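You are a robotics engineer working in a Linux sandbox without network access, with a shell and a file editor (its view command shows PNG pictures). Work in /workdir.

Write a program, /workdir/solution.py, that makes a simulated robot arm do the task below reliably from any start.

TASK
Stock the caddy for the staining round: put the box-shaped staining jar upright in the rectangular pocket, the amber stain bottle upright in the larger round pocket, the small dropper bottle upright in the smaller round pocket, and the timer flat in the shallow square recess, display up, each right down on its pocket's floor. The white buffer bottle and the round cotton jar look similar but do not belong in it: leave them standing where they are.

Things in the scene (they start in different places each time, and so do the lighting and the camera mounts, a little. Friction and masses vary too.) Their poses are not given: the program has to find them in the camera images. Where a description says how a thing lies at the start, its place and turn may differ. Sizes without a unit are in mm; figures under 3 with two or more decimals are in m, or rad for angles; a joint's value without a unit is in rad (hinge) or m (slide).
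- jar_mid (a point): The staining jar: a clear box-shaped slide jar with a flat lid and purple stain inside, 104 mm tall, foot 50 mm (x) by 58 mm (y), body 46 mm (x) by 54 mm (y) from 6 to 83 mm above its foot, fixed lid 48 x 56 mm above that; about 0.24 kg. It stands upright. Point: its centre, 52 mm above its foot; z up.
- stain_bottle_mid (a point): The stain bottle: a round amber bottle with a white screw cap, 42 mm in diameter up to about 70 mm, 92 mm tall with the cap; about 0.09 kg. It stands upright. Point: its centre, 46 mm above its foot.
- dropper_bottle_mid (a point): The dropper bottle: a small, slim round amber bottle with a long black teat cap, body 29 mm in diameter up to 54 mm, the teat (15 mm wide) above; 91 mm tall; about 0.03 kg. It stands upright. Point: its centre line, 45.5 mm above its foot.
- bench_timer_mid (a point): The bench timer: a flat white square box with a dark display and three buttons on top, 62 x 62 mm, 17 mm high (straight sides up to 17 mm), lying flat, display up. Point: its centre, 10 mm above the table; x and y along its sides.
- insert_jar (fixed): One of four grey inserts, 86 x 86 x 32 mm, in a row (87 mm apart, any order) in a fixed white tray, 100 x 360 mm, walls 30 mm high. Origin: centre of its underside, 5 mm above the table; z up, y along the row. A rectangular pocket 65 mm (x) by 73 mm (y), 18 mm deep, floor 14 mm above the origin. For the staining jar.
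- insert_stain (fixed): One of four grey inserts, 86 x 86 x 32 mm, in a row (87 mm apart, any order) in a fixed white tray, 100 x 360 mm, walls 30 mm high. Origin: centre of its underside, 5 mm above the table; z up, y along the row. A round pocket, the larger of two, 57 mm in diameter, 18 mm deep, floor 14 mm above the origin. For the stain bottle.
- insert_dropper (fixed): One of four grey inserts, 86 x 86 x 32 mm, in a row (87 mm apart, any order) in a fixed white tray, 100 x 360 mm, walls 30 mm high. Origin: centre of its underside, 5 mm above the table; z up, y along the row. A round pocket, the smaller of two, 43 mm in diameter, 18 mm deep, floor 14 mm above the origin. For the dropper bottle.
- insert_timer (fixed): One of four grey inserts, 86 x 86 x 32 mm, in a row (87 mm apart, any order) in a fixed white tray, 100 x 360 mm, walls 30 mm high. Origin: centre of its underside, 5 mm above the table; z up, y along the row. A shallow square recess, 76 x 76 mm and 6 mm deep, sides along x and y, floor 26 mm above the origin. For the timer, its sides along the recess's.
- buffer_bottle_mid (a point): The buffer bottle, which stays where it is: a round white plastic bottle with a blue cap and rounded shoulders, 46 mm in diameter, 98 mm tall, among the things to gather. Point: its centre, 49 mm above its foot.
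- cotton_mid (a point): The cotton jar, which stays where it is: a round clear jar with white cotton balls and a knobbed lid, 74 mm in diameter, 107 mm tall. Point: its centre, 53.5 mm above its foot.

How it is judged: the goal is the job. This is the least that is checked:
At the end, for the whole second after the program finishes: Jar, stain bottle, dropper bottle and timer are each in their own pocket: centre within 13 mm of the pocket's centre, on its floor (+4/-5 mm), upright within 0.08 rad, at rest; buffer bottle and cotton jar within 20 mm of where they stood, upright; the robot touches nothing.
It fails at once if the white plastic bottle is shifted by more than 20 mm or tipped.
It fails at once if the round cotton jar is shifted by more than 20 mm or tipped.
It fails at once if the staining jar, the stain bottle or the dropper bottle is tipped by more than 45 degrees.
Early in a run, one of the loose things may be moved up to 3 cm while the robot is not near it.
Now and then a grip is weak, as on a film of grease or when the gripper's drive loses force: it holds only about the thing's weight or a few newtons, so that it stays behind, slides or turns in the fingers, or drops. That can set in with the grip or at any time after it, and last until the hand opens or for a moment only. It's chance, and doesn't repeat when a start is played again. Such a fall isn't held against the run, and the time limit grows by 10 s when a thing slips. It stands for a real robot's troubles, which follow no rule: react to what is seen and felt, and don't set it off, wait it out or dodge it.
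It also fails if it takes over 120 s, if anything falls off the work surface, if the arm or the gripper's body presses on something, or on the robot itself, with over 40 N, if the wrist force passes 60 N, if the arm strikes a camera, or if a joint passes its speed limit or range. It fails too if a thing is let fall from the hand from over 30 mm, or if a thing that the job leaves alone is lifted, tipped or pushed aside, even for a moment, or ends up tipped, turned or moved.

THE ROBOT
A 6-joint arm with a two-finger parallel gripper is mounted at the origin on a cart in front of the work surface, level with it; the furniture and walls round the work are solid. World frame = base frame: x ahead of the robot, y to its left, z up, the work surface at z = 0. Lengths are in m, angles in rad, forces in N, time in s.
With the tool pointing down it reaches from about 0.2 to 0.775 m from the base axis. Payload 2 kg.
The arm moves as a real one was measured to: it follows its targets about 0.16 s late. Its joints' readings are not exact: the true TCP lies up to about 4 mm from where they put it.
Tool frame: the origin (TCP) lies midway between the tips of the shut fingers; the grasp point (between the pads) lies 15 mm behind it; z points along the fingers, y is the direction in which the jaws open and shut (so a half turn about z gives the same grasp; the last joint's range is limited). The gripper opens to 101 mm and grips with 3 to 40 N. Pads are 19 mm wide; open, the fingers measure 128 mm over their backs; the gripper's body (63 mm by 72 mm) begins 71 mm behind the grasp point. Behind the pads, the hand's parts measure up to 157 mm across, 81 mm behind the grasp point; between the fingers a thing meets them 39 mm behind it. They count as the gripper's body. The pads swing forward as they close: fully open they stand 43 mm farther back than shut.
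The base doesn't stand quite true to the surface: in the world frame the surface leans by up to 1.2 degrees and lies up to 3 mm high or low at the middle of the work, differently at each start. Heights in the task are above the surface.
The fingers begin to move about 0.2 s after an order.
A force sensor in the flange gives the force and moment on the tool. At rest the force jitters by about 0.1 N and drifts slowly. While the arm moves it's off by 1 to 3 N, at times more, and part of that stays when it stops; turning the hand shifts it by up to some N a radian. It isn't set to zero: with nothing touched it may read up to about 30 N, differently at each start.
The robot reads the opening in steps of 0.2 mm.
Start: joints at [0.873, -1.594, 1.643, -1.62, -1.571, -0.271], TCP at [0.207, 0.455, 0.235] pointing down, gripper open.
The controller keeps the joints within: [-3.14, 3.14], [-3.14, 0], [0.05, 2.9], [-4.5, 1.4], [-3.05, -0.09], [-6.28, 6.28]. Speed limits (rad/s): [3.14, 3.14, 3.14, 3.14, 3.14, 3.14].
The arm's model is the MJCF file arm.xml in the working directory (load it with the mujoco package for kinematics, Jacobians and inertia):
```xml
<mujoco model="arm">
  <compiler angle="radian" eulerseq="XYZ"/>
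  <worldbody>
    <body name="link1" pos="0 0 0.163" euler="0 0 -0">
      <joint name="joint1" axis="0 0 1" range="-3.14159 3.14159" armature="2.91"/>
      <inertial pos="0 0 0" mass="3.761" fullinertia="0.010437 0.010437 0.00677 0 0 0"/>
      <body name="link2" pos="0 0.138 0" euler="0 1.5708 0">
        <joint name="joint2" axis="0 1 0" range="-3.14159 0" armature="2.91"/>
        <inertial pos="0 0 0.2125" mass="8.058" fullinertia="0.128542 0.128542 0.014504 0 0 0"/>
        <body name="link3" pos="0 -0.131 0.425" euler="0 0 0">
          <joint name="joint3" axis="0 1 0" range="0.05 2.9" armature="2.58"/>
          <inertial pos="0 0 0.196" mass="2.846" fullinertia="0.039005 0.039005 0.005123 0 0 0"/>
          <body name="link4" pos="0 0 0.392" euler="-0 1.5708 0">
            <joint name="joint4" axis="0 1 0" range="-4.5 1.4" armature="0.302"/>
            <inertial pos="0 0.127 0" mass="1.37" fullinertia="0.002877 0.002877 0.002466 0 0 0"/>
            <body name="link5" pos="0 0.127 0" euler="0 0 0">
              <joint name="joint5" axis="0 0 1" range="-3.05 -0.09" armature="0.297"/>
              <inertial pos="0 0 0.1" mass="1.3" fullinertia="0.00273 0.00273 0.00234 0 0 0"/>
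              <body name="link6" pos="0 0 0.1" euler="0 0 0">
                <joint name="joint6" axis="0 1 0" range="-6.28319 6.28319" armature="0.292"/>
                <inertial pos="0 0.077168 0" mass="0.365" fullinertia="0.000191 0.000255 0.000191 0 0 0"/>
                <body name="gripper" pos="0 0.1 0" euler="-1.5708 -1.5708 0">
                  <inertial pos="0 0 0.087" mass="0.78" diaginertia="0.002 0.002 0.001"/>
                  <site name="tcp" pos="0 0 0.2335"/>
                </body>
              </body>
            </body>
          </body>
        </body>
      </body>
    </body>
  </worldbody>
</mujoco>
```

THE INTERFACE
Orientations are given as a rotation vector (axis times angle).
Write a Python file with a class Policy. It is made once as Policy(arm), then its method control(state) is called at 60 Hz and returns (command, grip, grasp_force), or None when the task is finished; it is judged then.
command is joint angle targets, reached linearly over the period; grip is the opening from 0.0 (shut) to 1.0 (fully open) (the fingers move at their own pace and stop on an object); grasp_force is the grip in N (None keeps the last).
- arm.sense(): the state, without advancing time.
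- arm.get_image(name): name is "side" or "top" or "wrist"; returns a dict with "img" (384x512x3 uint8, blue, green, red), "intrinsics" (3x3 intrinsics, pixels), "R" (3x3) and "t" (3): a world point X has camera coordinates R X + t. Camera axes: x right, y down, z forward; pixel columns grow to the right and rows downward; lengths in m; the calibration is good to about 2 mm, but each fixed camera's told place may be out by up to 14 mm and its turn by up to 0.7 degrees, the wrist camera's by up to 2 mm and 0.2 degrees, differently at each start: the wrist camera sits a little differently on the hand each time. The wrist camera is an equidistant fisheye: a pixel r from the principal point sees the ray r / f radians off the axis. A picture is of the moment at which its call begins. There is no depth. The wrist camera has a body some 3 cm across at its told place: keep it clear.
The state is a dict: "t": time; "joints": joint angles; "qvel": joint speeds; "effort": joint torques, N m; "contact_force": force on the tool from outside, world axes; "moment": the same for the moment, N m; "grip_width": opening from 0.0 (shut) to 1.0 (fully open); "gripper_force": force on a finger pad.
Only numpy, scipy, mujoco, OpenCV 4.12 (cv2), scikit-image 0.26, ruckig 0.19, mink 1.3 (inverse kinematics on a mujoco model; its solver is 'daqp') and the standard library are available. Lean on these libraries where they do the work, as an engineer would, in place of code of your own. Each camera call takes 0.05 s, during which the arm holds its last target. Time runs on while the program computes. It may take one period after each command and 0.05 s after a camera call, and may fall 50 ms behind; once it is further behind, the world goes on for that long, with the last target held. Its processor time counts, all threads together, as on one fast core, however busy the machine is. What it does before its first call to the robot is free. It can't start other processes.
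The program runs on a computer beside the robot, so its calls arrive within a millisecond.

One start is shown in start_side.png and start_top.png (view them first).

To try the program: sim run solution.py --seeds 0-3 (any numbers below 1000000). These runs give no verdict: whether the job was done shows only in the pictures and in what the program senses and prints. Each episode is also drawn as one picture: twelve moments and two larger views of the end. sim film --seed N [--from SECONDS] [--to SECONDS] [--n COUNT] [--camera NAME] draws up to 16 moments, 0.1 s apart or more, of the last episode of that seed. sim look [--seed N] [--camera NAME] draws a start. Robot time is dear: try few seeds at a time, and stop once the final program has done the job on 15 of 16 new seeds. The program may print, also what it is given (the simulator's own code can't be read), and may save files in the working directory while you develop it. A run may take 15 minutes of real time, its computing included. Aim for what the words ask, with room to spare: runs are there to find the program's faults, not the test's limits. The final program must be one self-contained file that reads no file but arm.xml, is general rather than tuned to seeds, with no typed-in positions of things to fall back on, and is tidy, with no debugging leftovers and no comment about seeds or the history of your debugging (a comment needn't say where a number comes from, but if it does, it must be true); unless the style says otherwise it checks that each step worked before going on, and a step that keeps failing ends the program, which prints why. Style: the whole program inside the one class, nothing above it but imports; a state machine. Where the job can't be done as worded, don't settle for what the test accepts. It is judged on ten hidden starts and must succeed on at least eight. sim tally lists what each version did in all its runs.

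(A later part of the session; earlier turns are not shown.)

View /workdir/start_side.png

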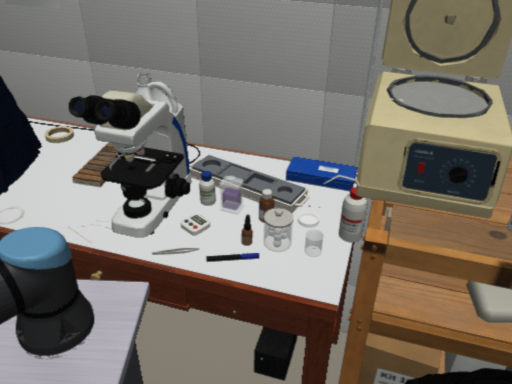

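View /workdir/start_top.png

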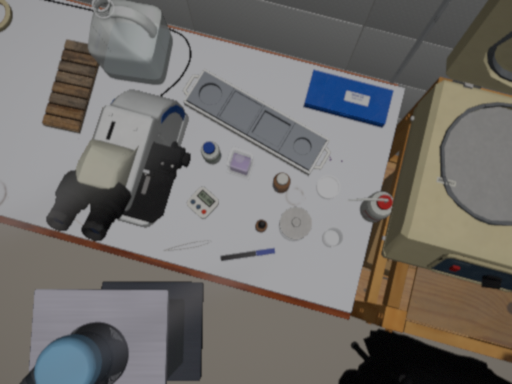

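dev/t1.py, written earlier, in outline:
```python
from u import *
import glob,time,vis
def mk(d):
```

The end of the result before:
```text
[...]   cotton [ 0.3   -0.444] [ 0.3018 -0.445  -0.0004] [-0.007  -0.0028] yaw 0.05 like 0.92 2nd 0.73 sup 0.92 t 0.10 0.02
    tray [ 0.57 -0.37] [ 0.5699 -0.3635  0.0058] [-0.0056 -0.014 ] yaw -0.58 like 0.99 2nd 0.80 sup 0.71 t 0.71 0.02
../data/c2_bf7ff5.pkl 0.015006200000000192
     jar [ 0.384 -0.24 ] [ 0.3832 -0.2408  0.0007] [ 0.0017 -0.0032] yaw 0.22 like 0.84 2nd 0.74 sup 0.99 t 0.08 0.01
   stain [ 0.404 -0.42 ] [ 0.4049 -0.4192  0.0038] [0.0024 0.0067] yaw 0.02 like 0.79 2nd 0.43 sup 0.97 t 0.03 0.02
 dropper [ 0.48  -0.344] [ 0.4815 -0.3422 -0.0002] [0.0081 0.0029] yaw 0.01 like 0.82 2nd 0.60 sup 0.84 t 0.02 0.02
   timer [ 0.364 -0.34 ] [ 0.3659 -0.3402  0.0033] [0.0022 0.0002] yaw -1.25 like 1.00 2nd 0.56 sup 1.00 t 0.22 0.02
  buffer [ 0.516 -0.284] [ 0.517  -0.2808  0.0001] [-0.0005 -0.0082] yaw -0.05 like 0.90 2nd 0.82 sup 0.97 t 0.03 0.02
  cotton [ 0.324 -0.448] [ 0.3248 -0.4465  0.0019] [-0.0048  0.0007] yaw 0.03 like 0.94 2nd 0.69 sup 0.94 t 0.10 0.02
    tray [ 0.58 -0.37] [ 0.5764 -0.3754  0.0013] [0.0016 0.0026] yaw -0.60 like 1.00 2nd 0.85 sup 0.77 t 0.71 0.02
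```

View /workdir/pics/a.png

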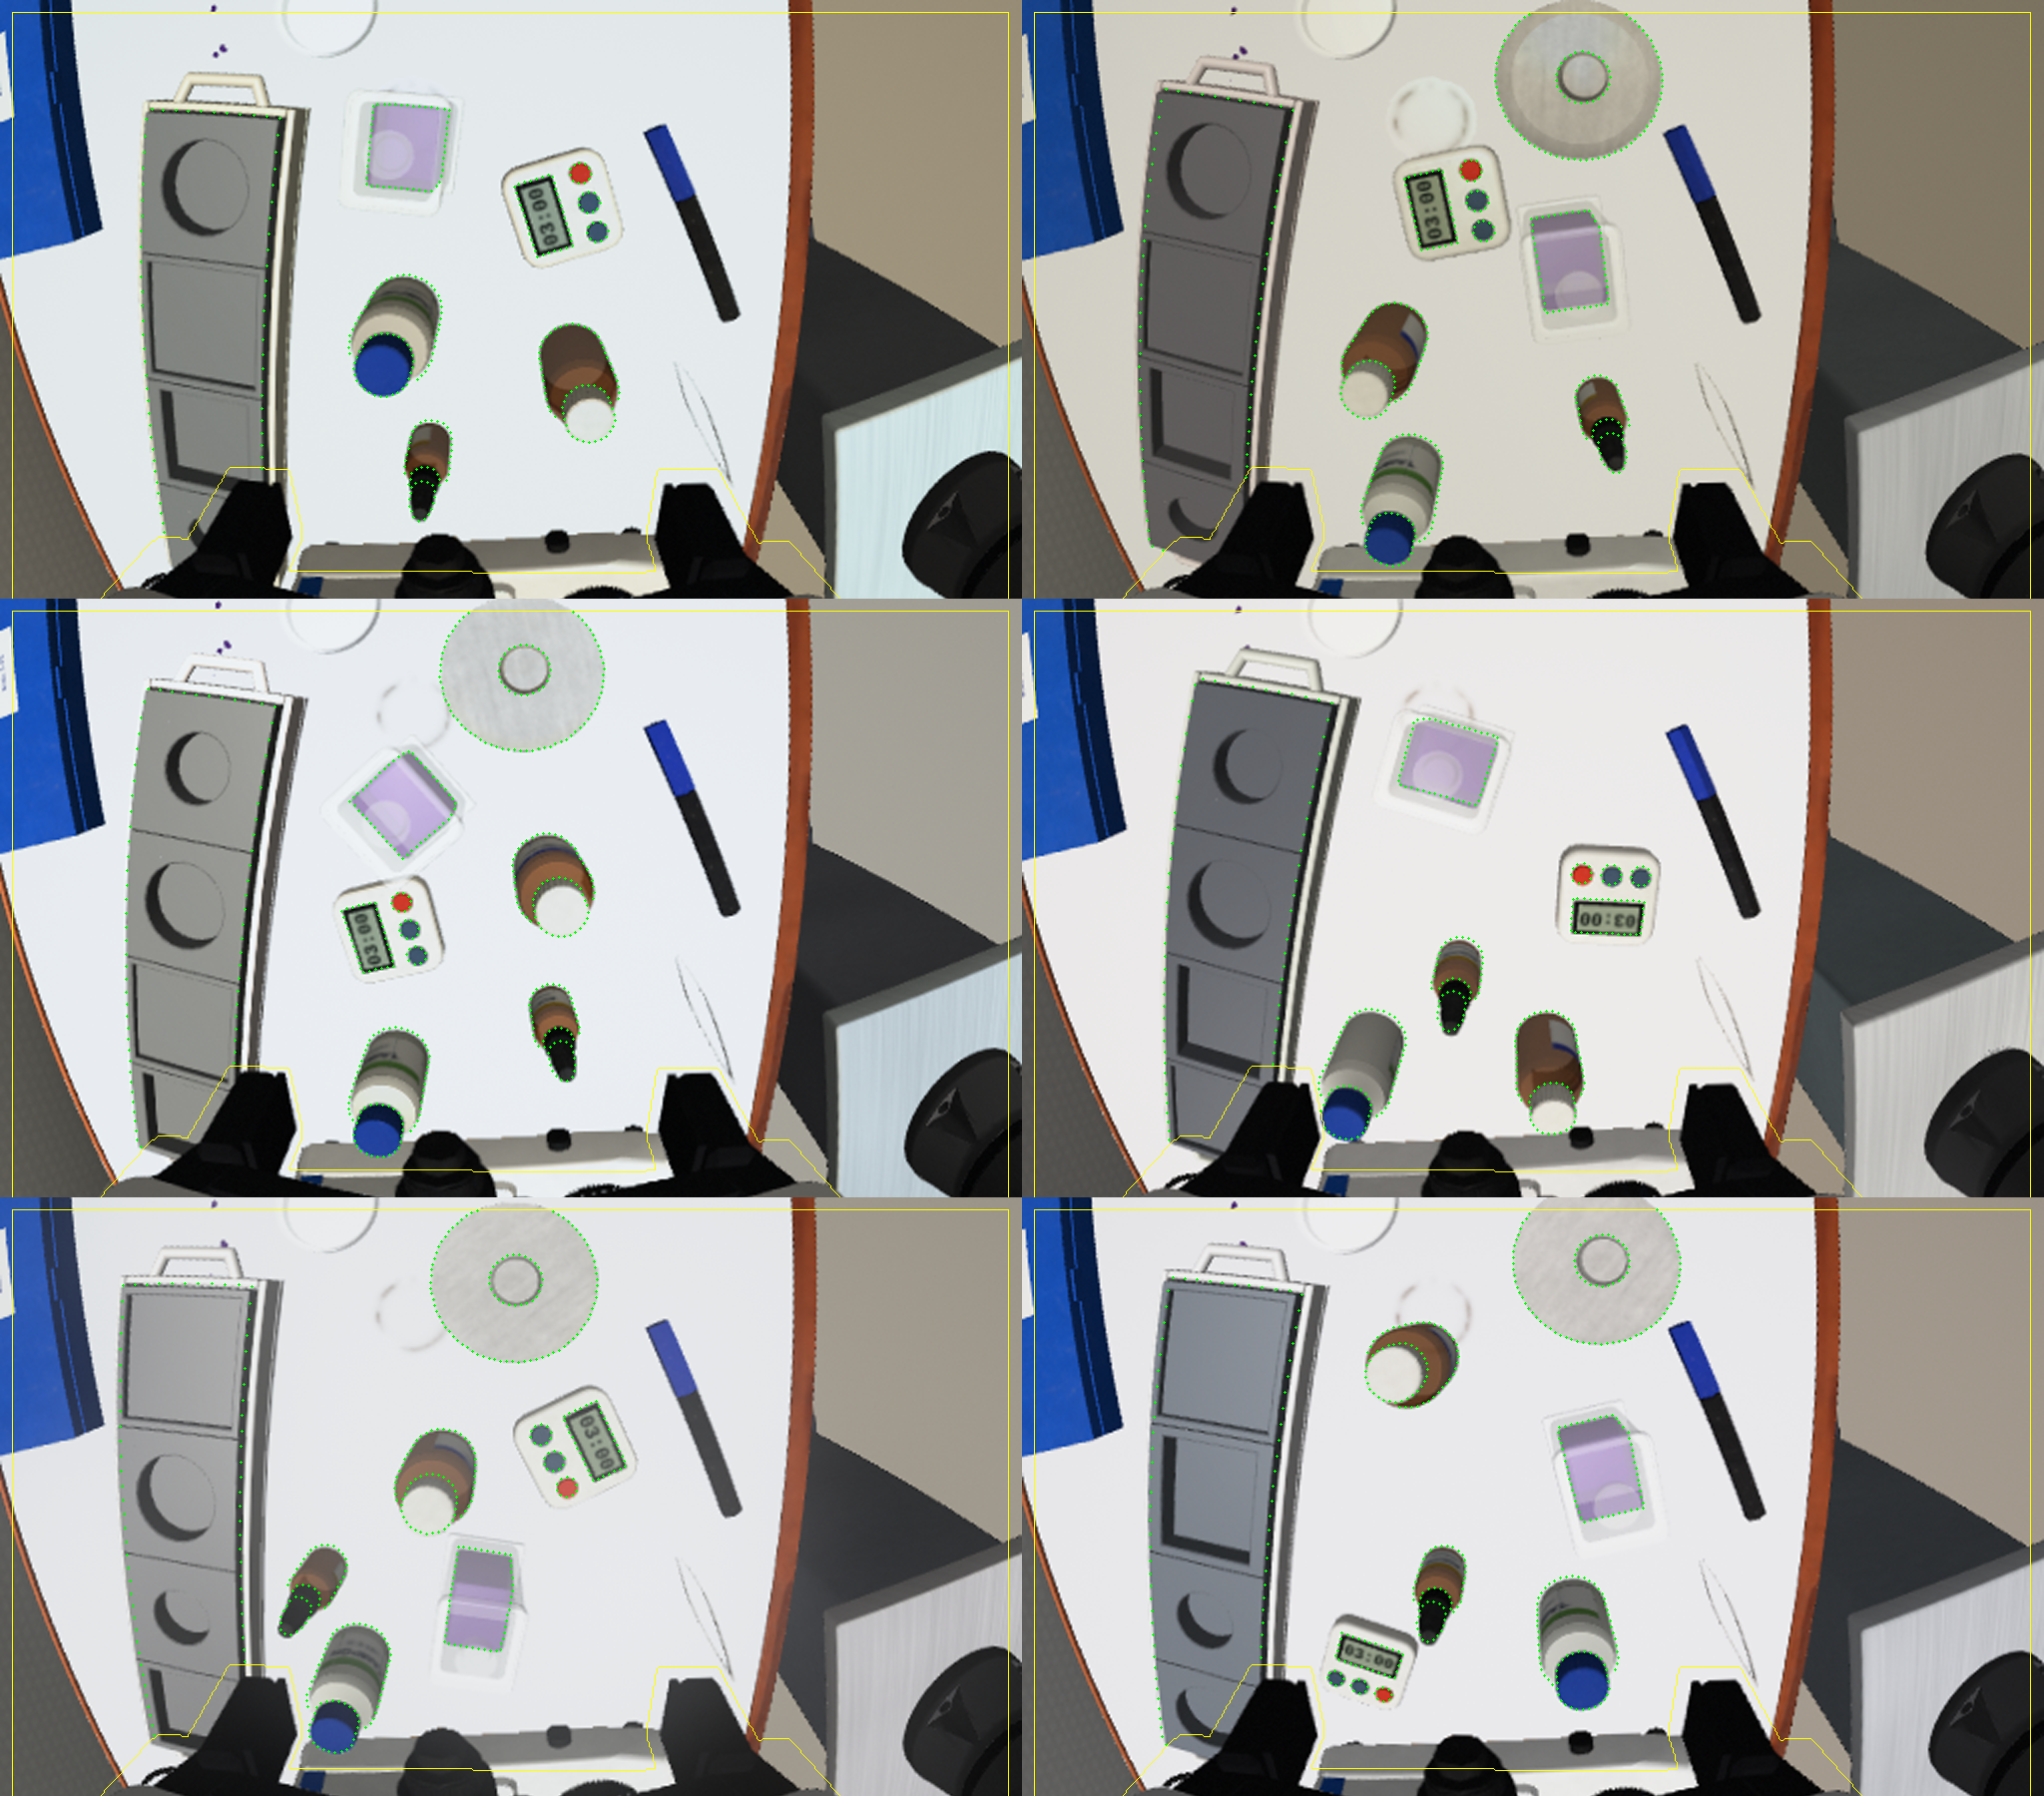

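```bash
cd /workdir/dev; cat > t2.py <<'E'
from t1 import *
res=pickle.load(open('poses.pkl','rb'))
S=[([mk(d) for d in pickle.load(open(f,'rb'))[0][2:]],p) for f,p in res]
ring,grid=P._ring,P._grid
def turned(*pr): return np.vstack([ring(r,z) for r,z in pr])
def cost(n,parts):
    c=[];zs=[]
    for V,p in S:
        T,s=P._fit(parts,p[n],V,[.01,.01,.01,.005,.005,.3],(3,2))
        for v in V:
            pts,nr,fd,w=P._match_edges(parts,T,v,2.5)
            m=((P._project(v,P._apply(T,pts))-fd)*nr).sum(1); c.append(np.minimum(np.abs(m),1.5)[w>.3]**2)
        zs.append(T[2,3]-p['timer'][2,3])
    return np.concatenate(c).mean(),np.mean(zs)
F={'jar':(lambda a:[("purple",grid((-a[0],a[0]),(-a[1],a[1]),(8,a[2])))],[17,21,60.]),
'stain':(lambda a:[("any",turned((a[0],0),(a[1],3),(a[1],a[2]),(a[3],a[4]))),("any",turned((a[3],a[4]),(a[3],92)))],[20,21,60,13,75.]),
'dropper':(lambda a:[("any",turned((a[0],0),(a[1],2),(a[1],a[2]),(a[3],a[4]))),("dark",turned((a[3],a[4]),(a[3],a[5]),(a[6],84),(3,91)))],[14,14.5,44,9.3,53,64,6.5]),
'buffer':(lambda a:[("any",turned((a[0],0),(a[1],3),(a[1],a[2]),(a[3],a[4]))),("any",turned((a[3],a[4]),(a[3],98)))],[22,23,68,14,81.]),
'cotton':(lambda a:[("any",turned((a[0],a[1]),(a[0],a[2]))),("any",turned((a[3],a[4]),(a[3],107)))],[37,88,92,11,97.]),
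'timer':(lambda a:[("dark",grid((-a[0],a[0]),(a[1],a[2]),(18,)))]+[("dark",ring(a[3],a[4],16,x,16)) for x in (-a[5],0,a[5])],[22,-22,0,6.2,19,18]),
}
import sys
for n in sys.argv[1:]:
    f,a=F[n]; a=np.array(a,float); b=cost(n,f(a)); print(n,b)
    for st in (2,1,.5):
        for i in range(len(a)):
            for sg in (1,-1):
                while True:
                    a2=a.copy(); a2[i]+=sg*st; c=cost(n,f(a2))
                    if c[0]<b[0]-1e-3: a,b=a2,c
                    else: break
    print(n,a,b)
E
export OMP_NUM_THREADS=1; python t2.py jar timer & python t2.py stain cotton & python t2.py dropper & python t2.py buffer; wait
cat > t3.py <<'E'
from t1 import *
import itertools
res=pickle.load(open('poses.pkl','rb'))
ring,grid=P._ring,P._grid
def rim(n,i):
    y=(i-1.5)*87; a,b,_=P.POCKETS[n]
    return ('dark',ring(a*500,37,32,0,y) if b is None else grid((-a*500,a*500),(y-b*500,y+b*500),(37,)))
out=[]
for f,p in res:
    V=[mk(d) for d in pickle.load(open(f,'rb'))[0][2:]]
    t=time.process_time()
    T,s=P._fit([('dark',grid((-43,43),(-173.5,173.5),(31,37)))],p['tray'],V,[.01,.01,.01,.01,.01,.1])
    N=list(P.POCKETS)
    sc=np.array([[P._fit([rim(n,i)],T,V,[.001,.001,.0005,1e-3,1e-3,1e-3],(3,2))[1] for n in N] for i in range(4)])
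    pe=sorted(itertools.permutations(range(4)),key=lambda o:-sc[range(4),o].sum())
    parts=[rim(N[k],i) for i,k in enumerate(pe[0])]
    T2,s2=P._fit(parts,T,V,[.005,.005,.005,.01,.01,.02],(3,2,2))
    print(sc,[N[k] for k in pe[0]],[sc[range(4),o].sum() for o in pe[:2]],s,s2,T[:3,3],T2[:3,3],T2[:2,2],time.process_time()-t)
    X=np.array([p[n][:3,3] for n in ('timer','stain')]); print(' plane err',(X-T2[:3,3])@T2[:3,2])
    P.parts['x']=parts; out.append(draw(V[1],{'x':T2},2)[:450])
cv2.imwrite('../pics/a.png',np.vstack([np.hstack(out[i:i+2]) for i in (0,2,4,6)]))
E
python t3.py
```

View /workdir/pics/a.png

```text
buffer (np.float64(0.37969986856302673), np.float64(-0.0010217176393098261))
buffer [20.  22.5 64.5 14.  81. ] (np.float64(0.19717204320092688), np.float64(-0.0009410972145186657))
dropper (np.float64(0.5294099635241986), np.float64(-0.002191687699092613))
dropper [12.  14.5 38.   9.8 51.  54.   5.5] (np.float64(0.31950127501909314), np.float64(-0.0006258963663728883))
jar (np.float64(0.36180343080673083), np.float64(-0.0007593025312966728))
jar [17.  21.  56.5] (np.float64(0.2414994461786046), np.float64(0.0011923049632845246))
timer (np.float64(0.18064251166689368), np.float64(8.750511133645028e-05))
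timer [ 22.  -22.    0.    6.2  18.   18. ] (np.float64(0.16863188087728717), np.float64(0.0004743565568787818))
stain (np.float64(0.31007918193701384), np.float64(0.0007395394006006912))
stain [20. 21. 57. 13. 75.] (np.float64(0.298307584869346), np.float64(0.0010226833796322604))
cotton (np.float64(0.4740450097716801), np.float64(-0.0010071085708153714))
cotton [37.  91.  92.5  9.  99. ] (np.float64(0.30033883805441014), np.float64(-0.0033004462438719715))
[[0.     0.8462 0.     0.    ]
 [0.2312 0.     0.     0.7617]
 [0.8168 0.     0.     0.3768]
 [0.     0.     0.9403 0.    ]] ['stain', 'timer', 'jar', 'dropper'] [np.float64(3.3648885233087578), np.float64(2.3944197267139034)] 0.7477477477477478 0.7694859038142621 [ 0.5636 -0.3614  0.001 ] [ 0.5639 -0.3607  0.002 ] [0.0043 0.004 ] 0.11294156
 plane err [0.0006 0.0011]
[[0.0159 0.6341 0.     0.    ]
 [0.2353 0.     0.     0.7304]
 [0.7486 0.     0.     0.3909]
 [0.0067 0.     0.7778 0.019 ]] ['stain', 'timer', 'jar', 'dropper'] [np.float64(2.890919628059245), np.float64(2.038081181050688)] 0.9014084507042254 0.7431972789115646 [ 0.5796 -0.3802  0.002 ] [ 0.5804 -0.3801  0.0029] [-0.0066  0.0031] 0.11382859000000001
 plane err [0.0031 0.0023]
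[[0.     0.     0.7579 0.    ]
 [0.0106 0.7984 0.     0.    ]
 [0.1823 0.     0.     0.6667]
 [0.8013 0.     0.     0.3735]] ['dropper', 'stain', 'timer', 'jar'] [np.float64(3.024230551565017), np.float64(2.1120962515088637)] 0.6759259259259259 0.7894736842105263 [ 0.5744 -0.3774 -0.0018] [ 0.5753 -0.3765 -0.0008] [-0.0067 -0.015 ] 0.11271065999999996
 plane err [-0.0011  0.0002]
[[0.0049 0.     0.7075 0.    ]
 [0.0051 0.6571 0.     0.    ]
 [0.5859 0.     0.     0.2587]
 [0.0649 0.     0.     0.538 ]] ['dropper', 'stain', 'jar', 'timer'] [np.float64(2.4885603087191965), np.float64(1.6883315595509343)] 0.7117117117117117 0.6536585365853659 [ 0.5581 -0.3754 -0.0004] [ 0.5588 -0.3748  0.0013] [0.0064 0.0029] 0.11404939999999997
 plane err [-0.0023 -0.0014]
[[0.0879 0.     0.     0.475 ]
 [0.0269 0.6777 0.     0.    ]
 [0.     0.     0.7857 0.0051]
 [0.8516 0.0194 0.     0.4142]] ['timer', 'stain', 'dropper', 'jar'] [np.float64(2.790013139353315), np.float64(1.9655135074715493)] 0.7916666666666666 0.7721739130434783 [ 0.5743 -0.3832 -0.0027] [ 0.5755 -0.383  -0.0004] [-0.002  0.009] 0.12166659999999996
 plane err [0.0014 0.001 ]
[[0.1719 0.     0.     0.5857]
 [0.801  0.     0.     0.4645]
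 [0.     0.     0.82   0.    ]
 [0.     0.8846 0.0122 0.0176]] ['timer', 'jar', 'dropper', 'stain'] [np.float64(3.0913767907485186), np.float64(2.340945360918702)] 0.8110599078341014 0.806930693069307 [ 0.5679 -0.3808  0.0026] [ 0.5688 -0.3805  0.0043] [-0.001   0.0038] 0.11819900999999988
 plane err [-0.0003  0.0014]
[[0.7563 0.     0.     0.4793]
 [0.1224 0.     0.     0.8   ]
 [0.0105 0.8561 0.     0.    ]
 [0.     0.     0.8889 0.    ]] ['jar', 'timer', 'stain', 'dropper'] [np.float64(3.3012946726144694), np.float64(2.3466611473523917)] 0.7110091743119266 0.7886178861788617 [ 0.5698 -0.3634  0.0057] [ 0.5701 -0.3629  0.0066] [-0.0057 -0.0144] 0.11501318000000005
 plane err [-0.0011 -0.001 ]
[[0.0104 0.7778 0.     0.    ]
 [0.8624 0.     0.     0.4519]
 [0.     0.     0.8776 0.    ]
 [0.1523 0.     0.     0.7125]] ['stain', 'jar', 'dropper', 'timer'] [np.float64(3.2302626606198035), np.float64(2.25956975590372)] 0.863849765258216 0.8139130434782609 [ 0.5762 -0.3753  0.0009] [ 0.5769 -0.3747  0.0022] [0.0031 0.0058] 0.11160487000000008
 plane err [0.0006 0.0008]
```

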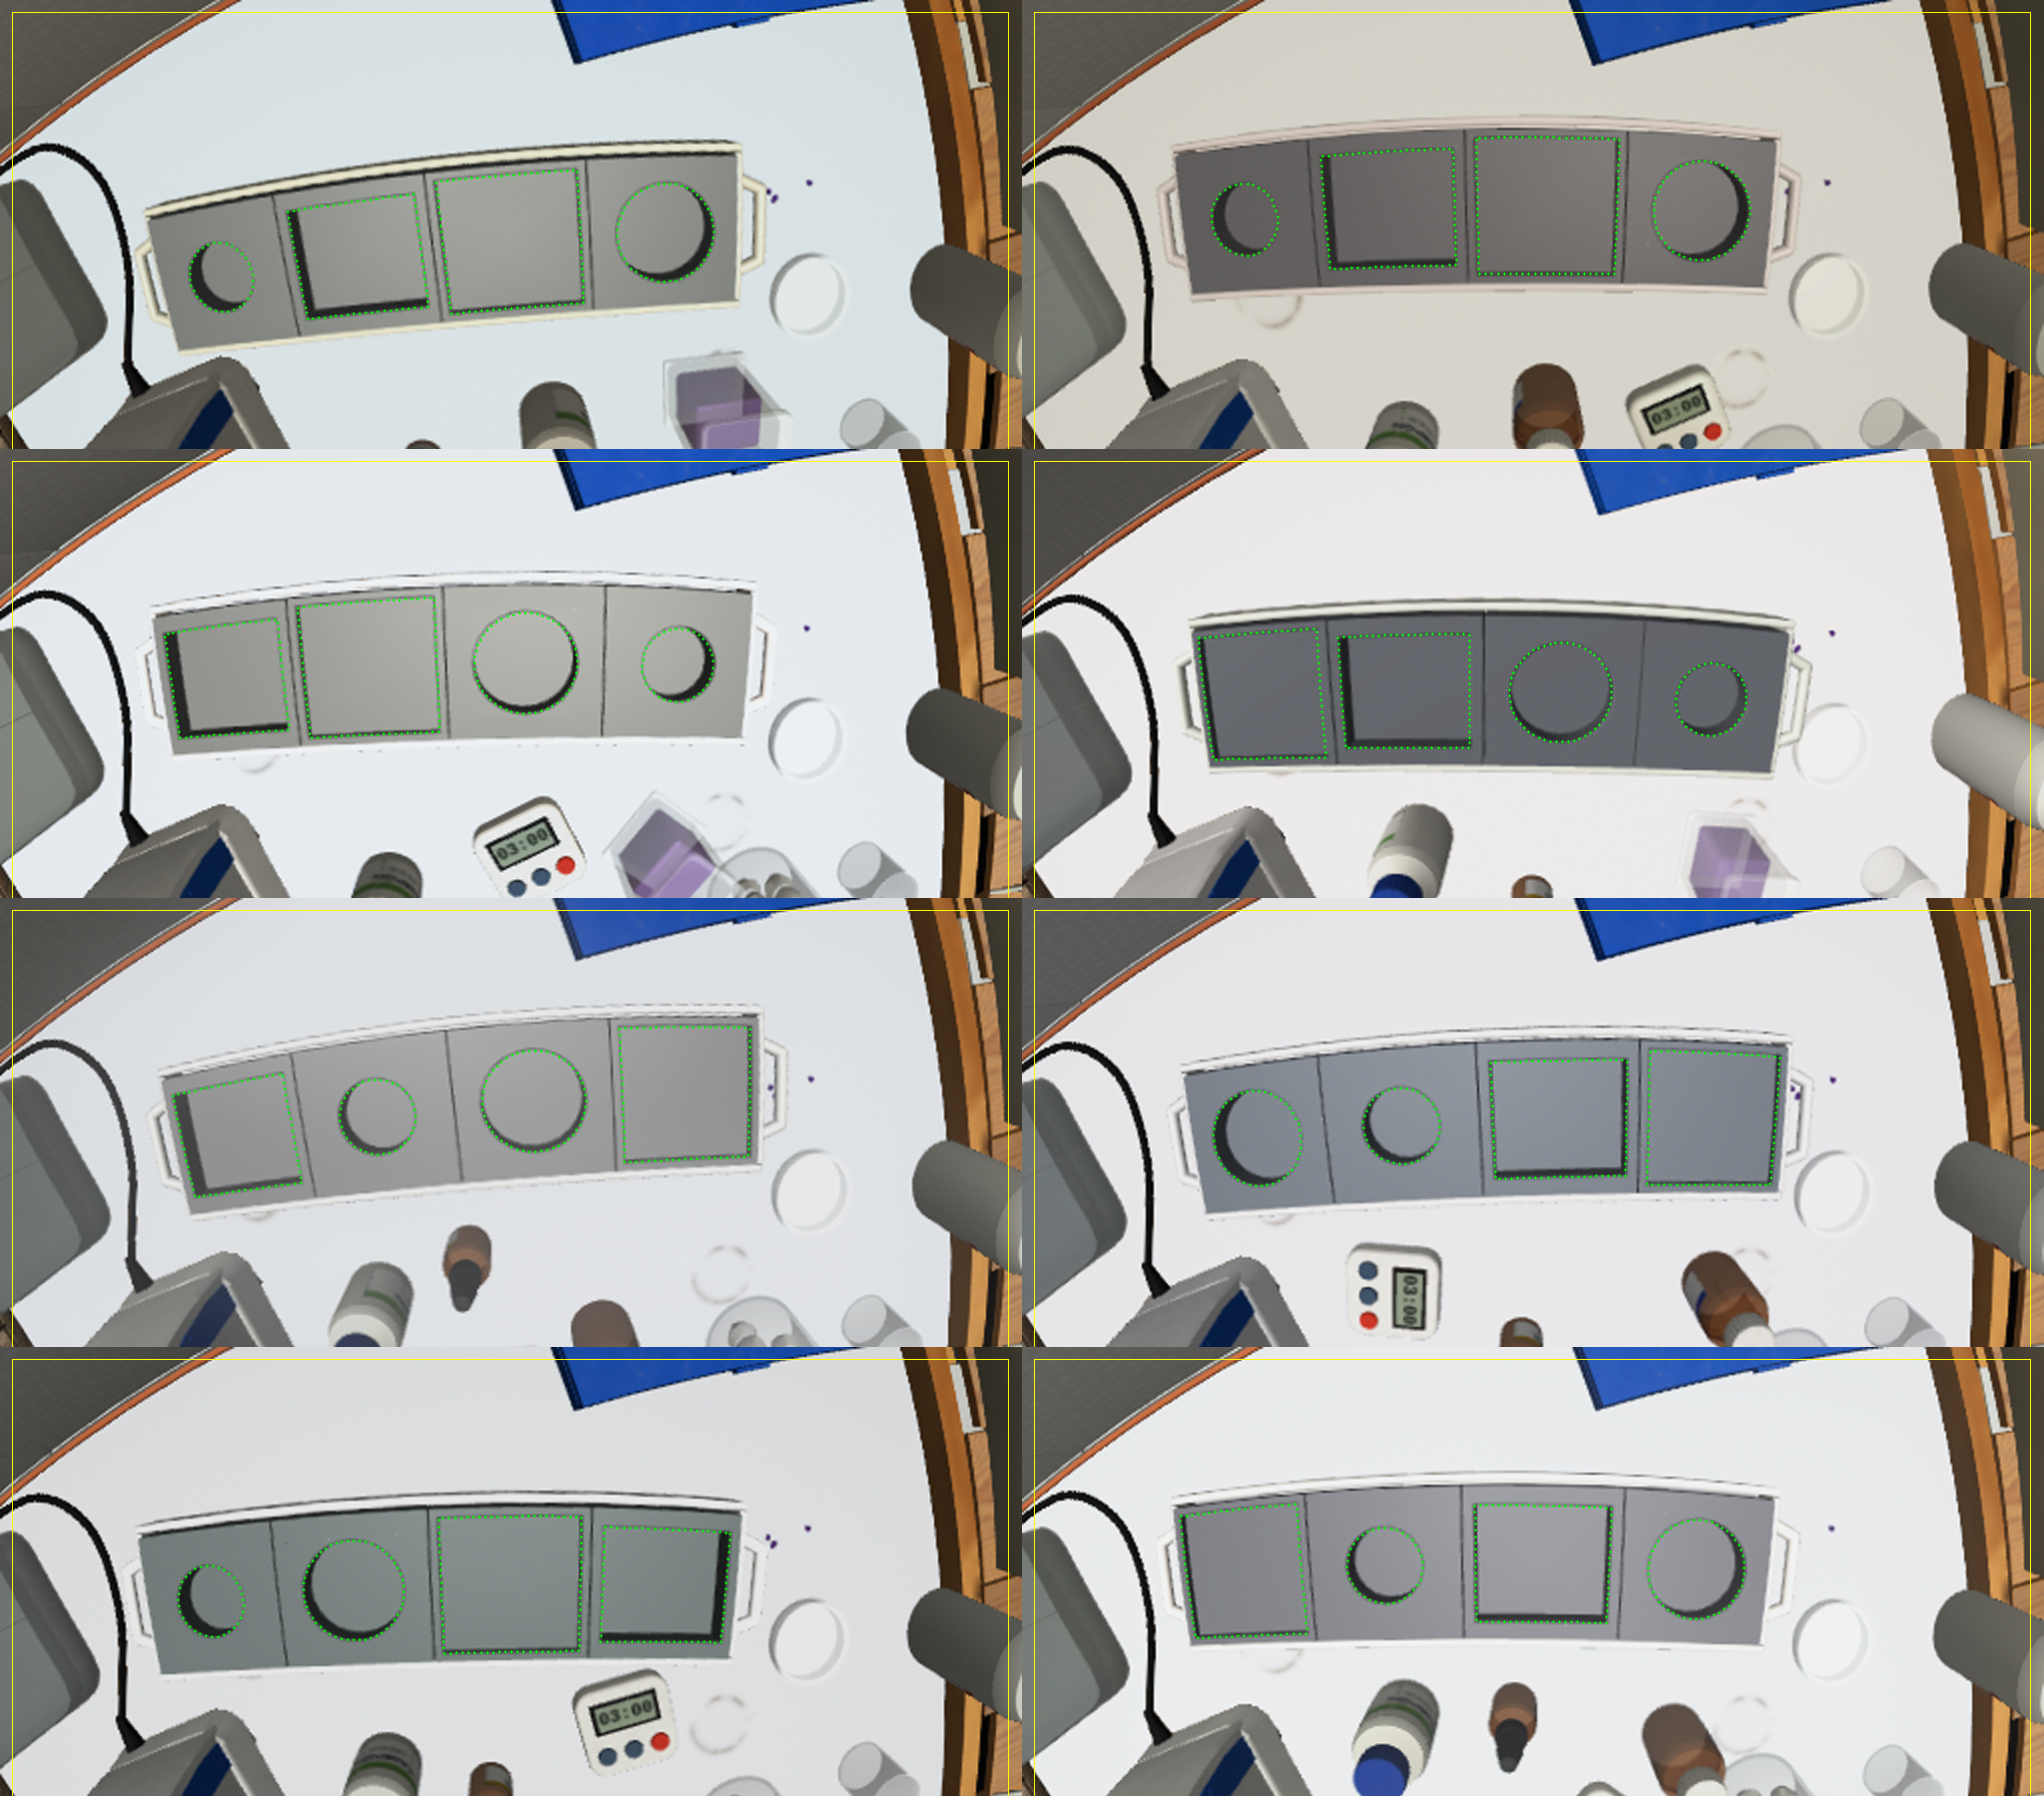

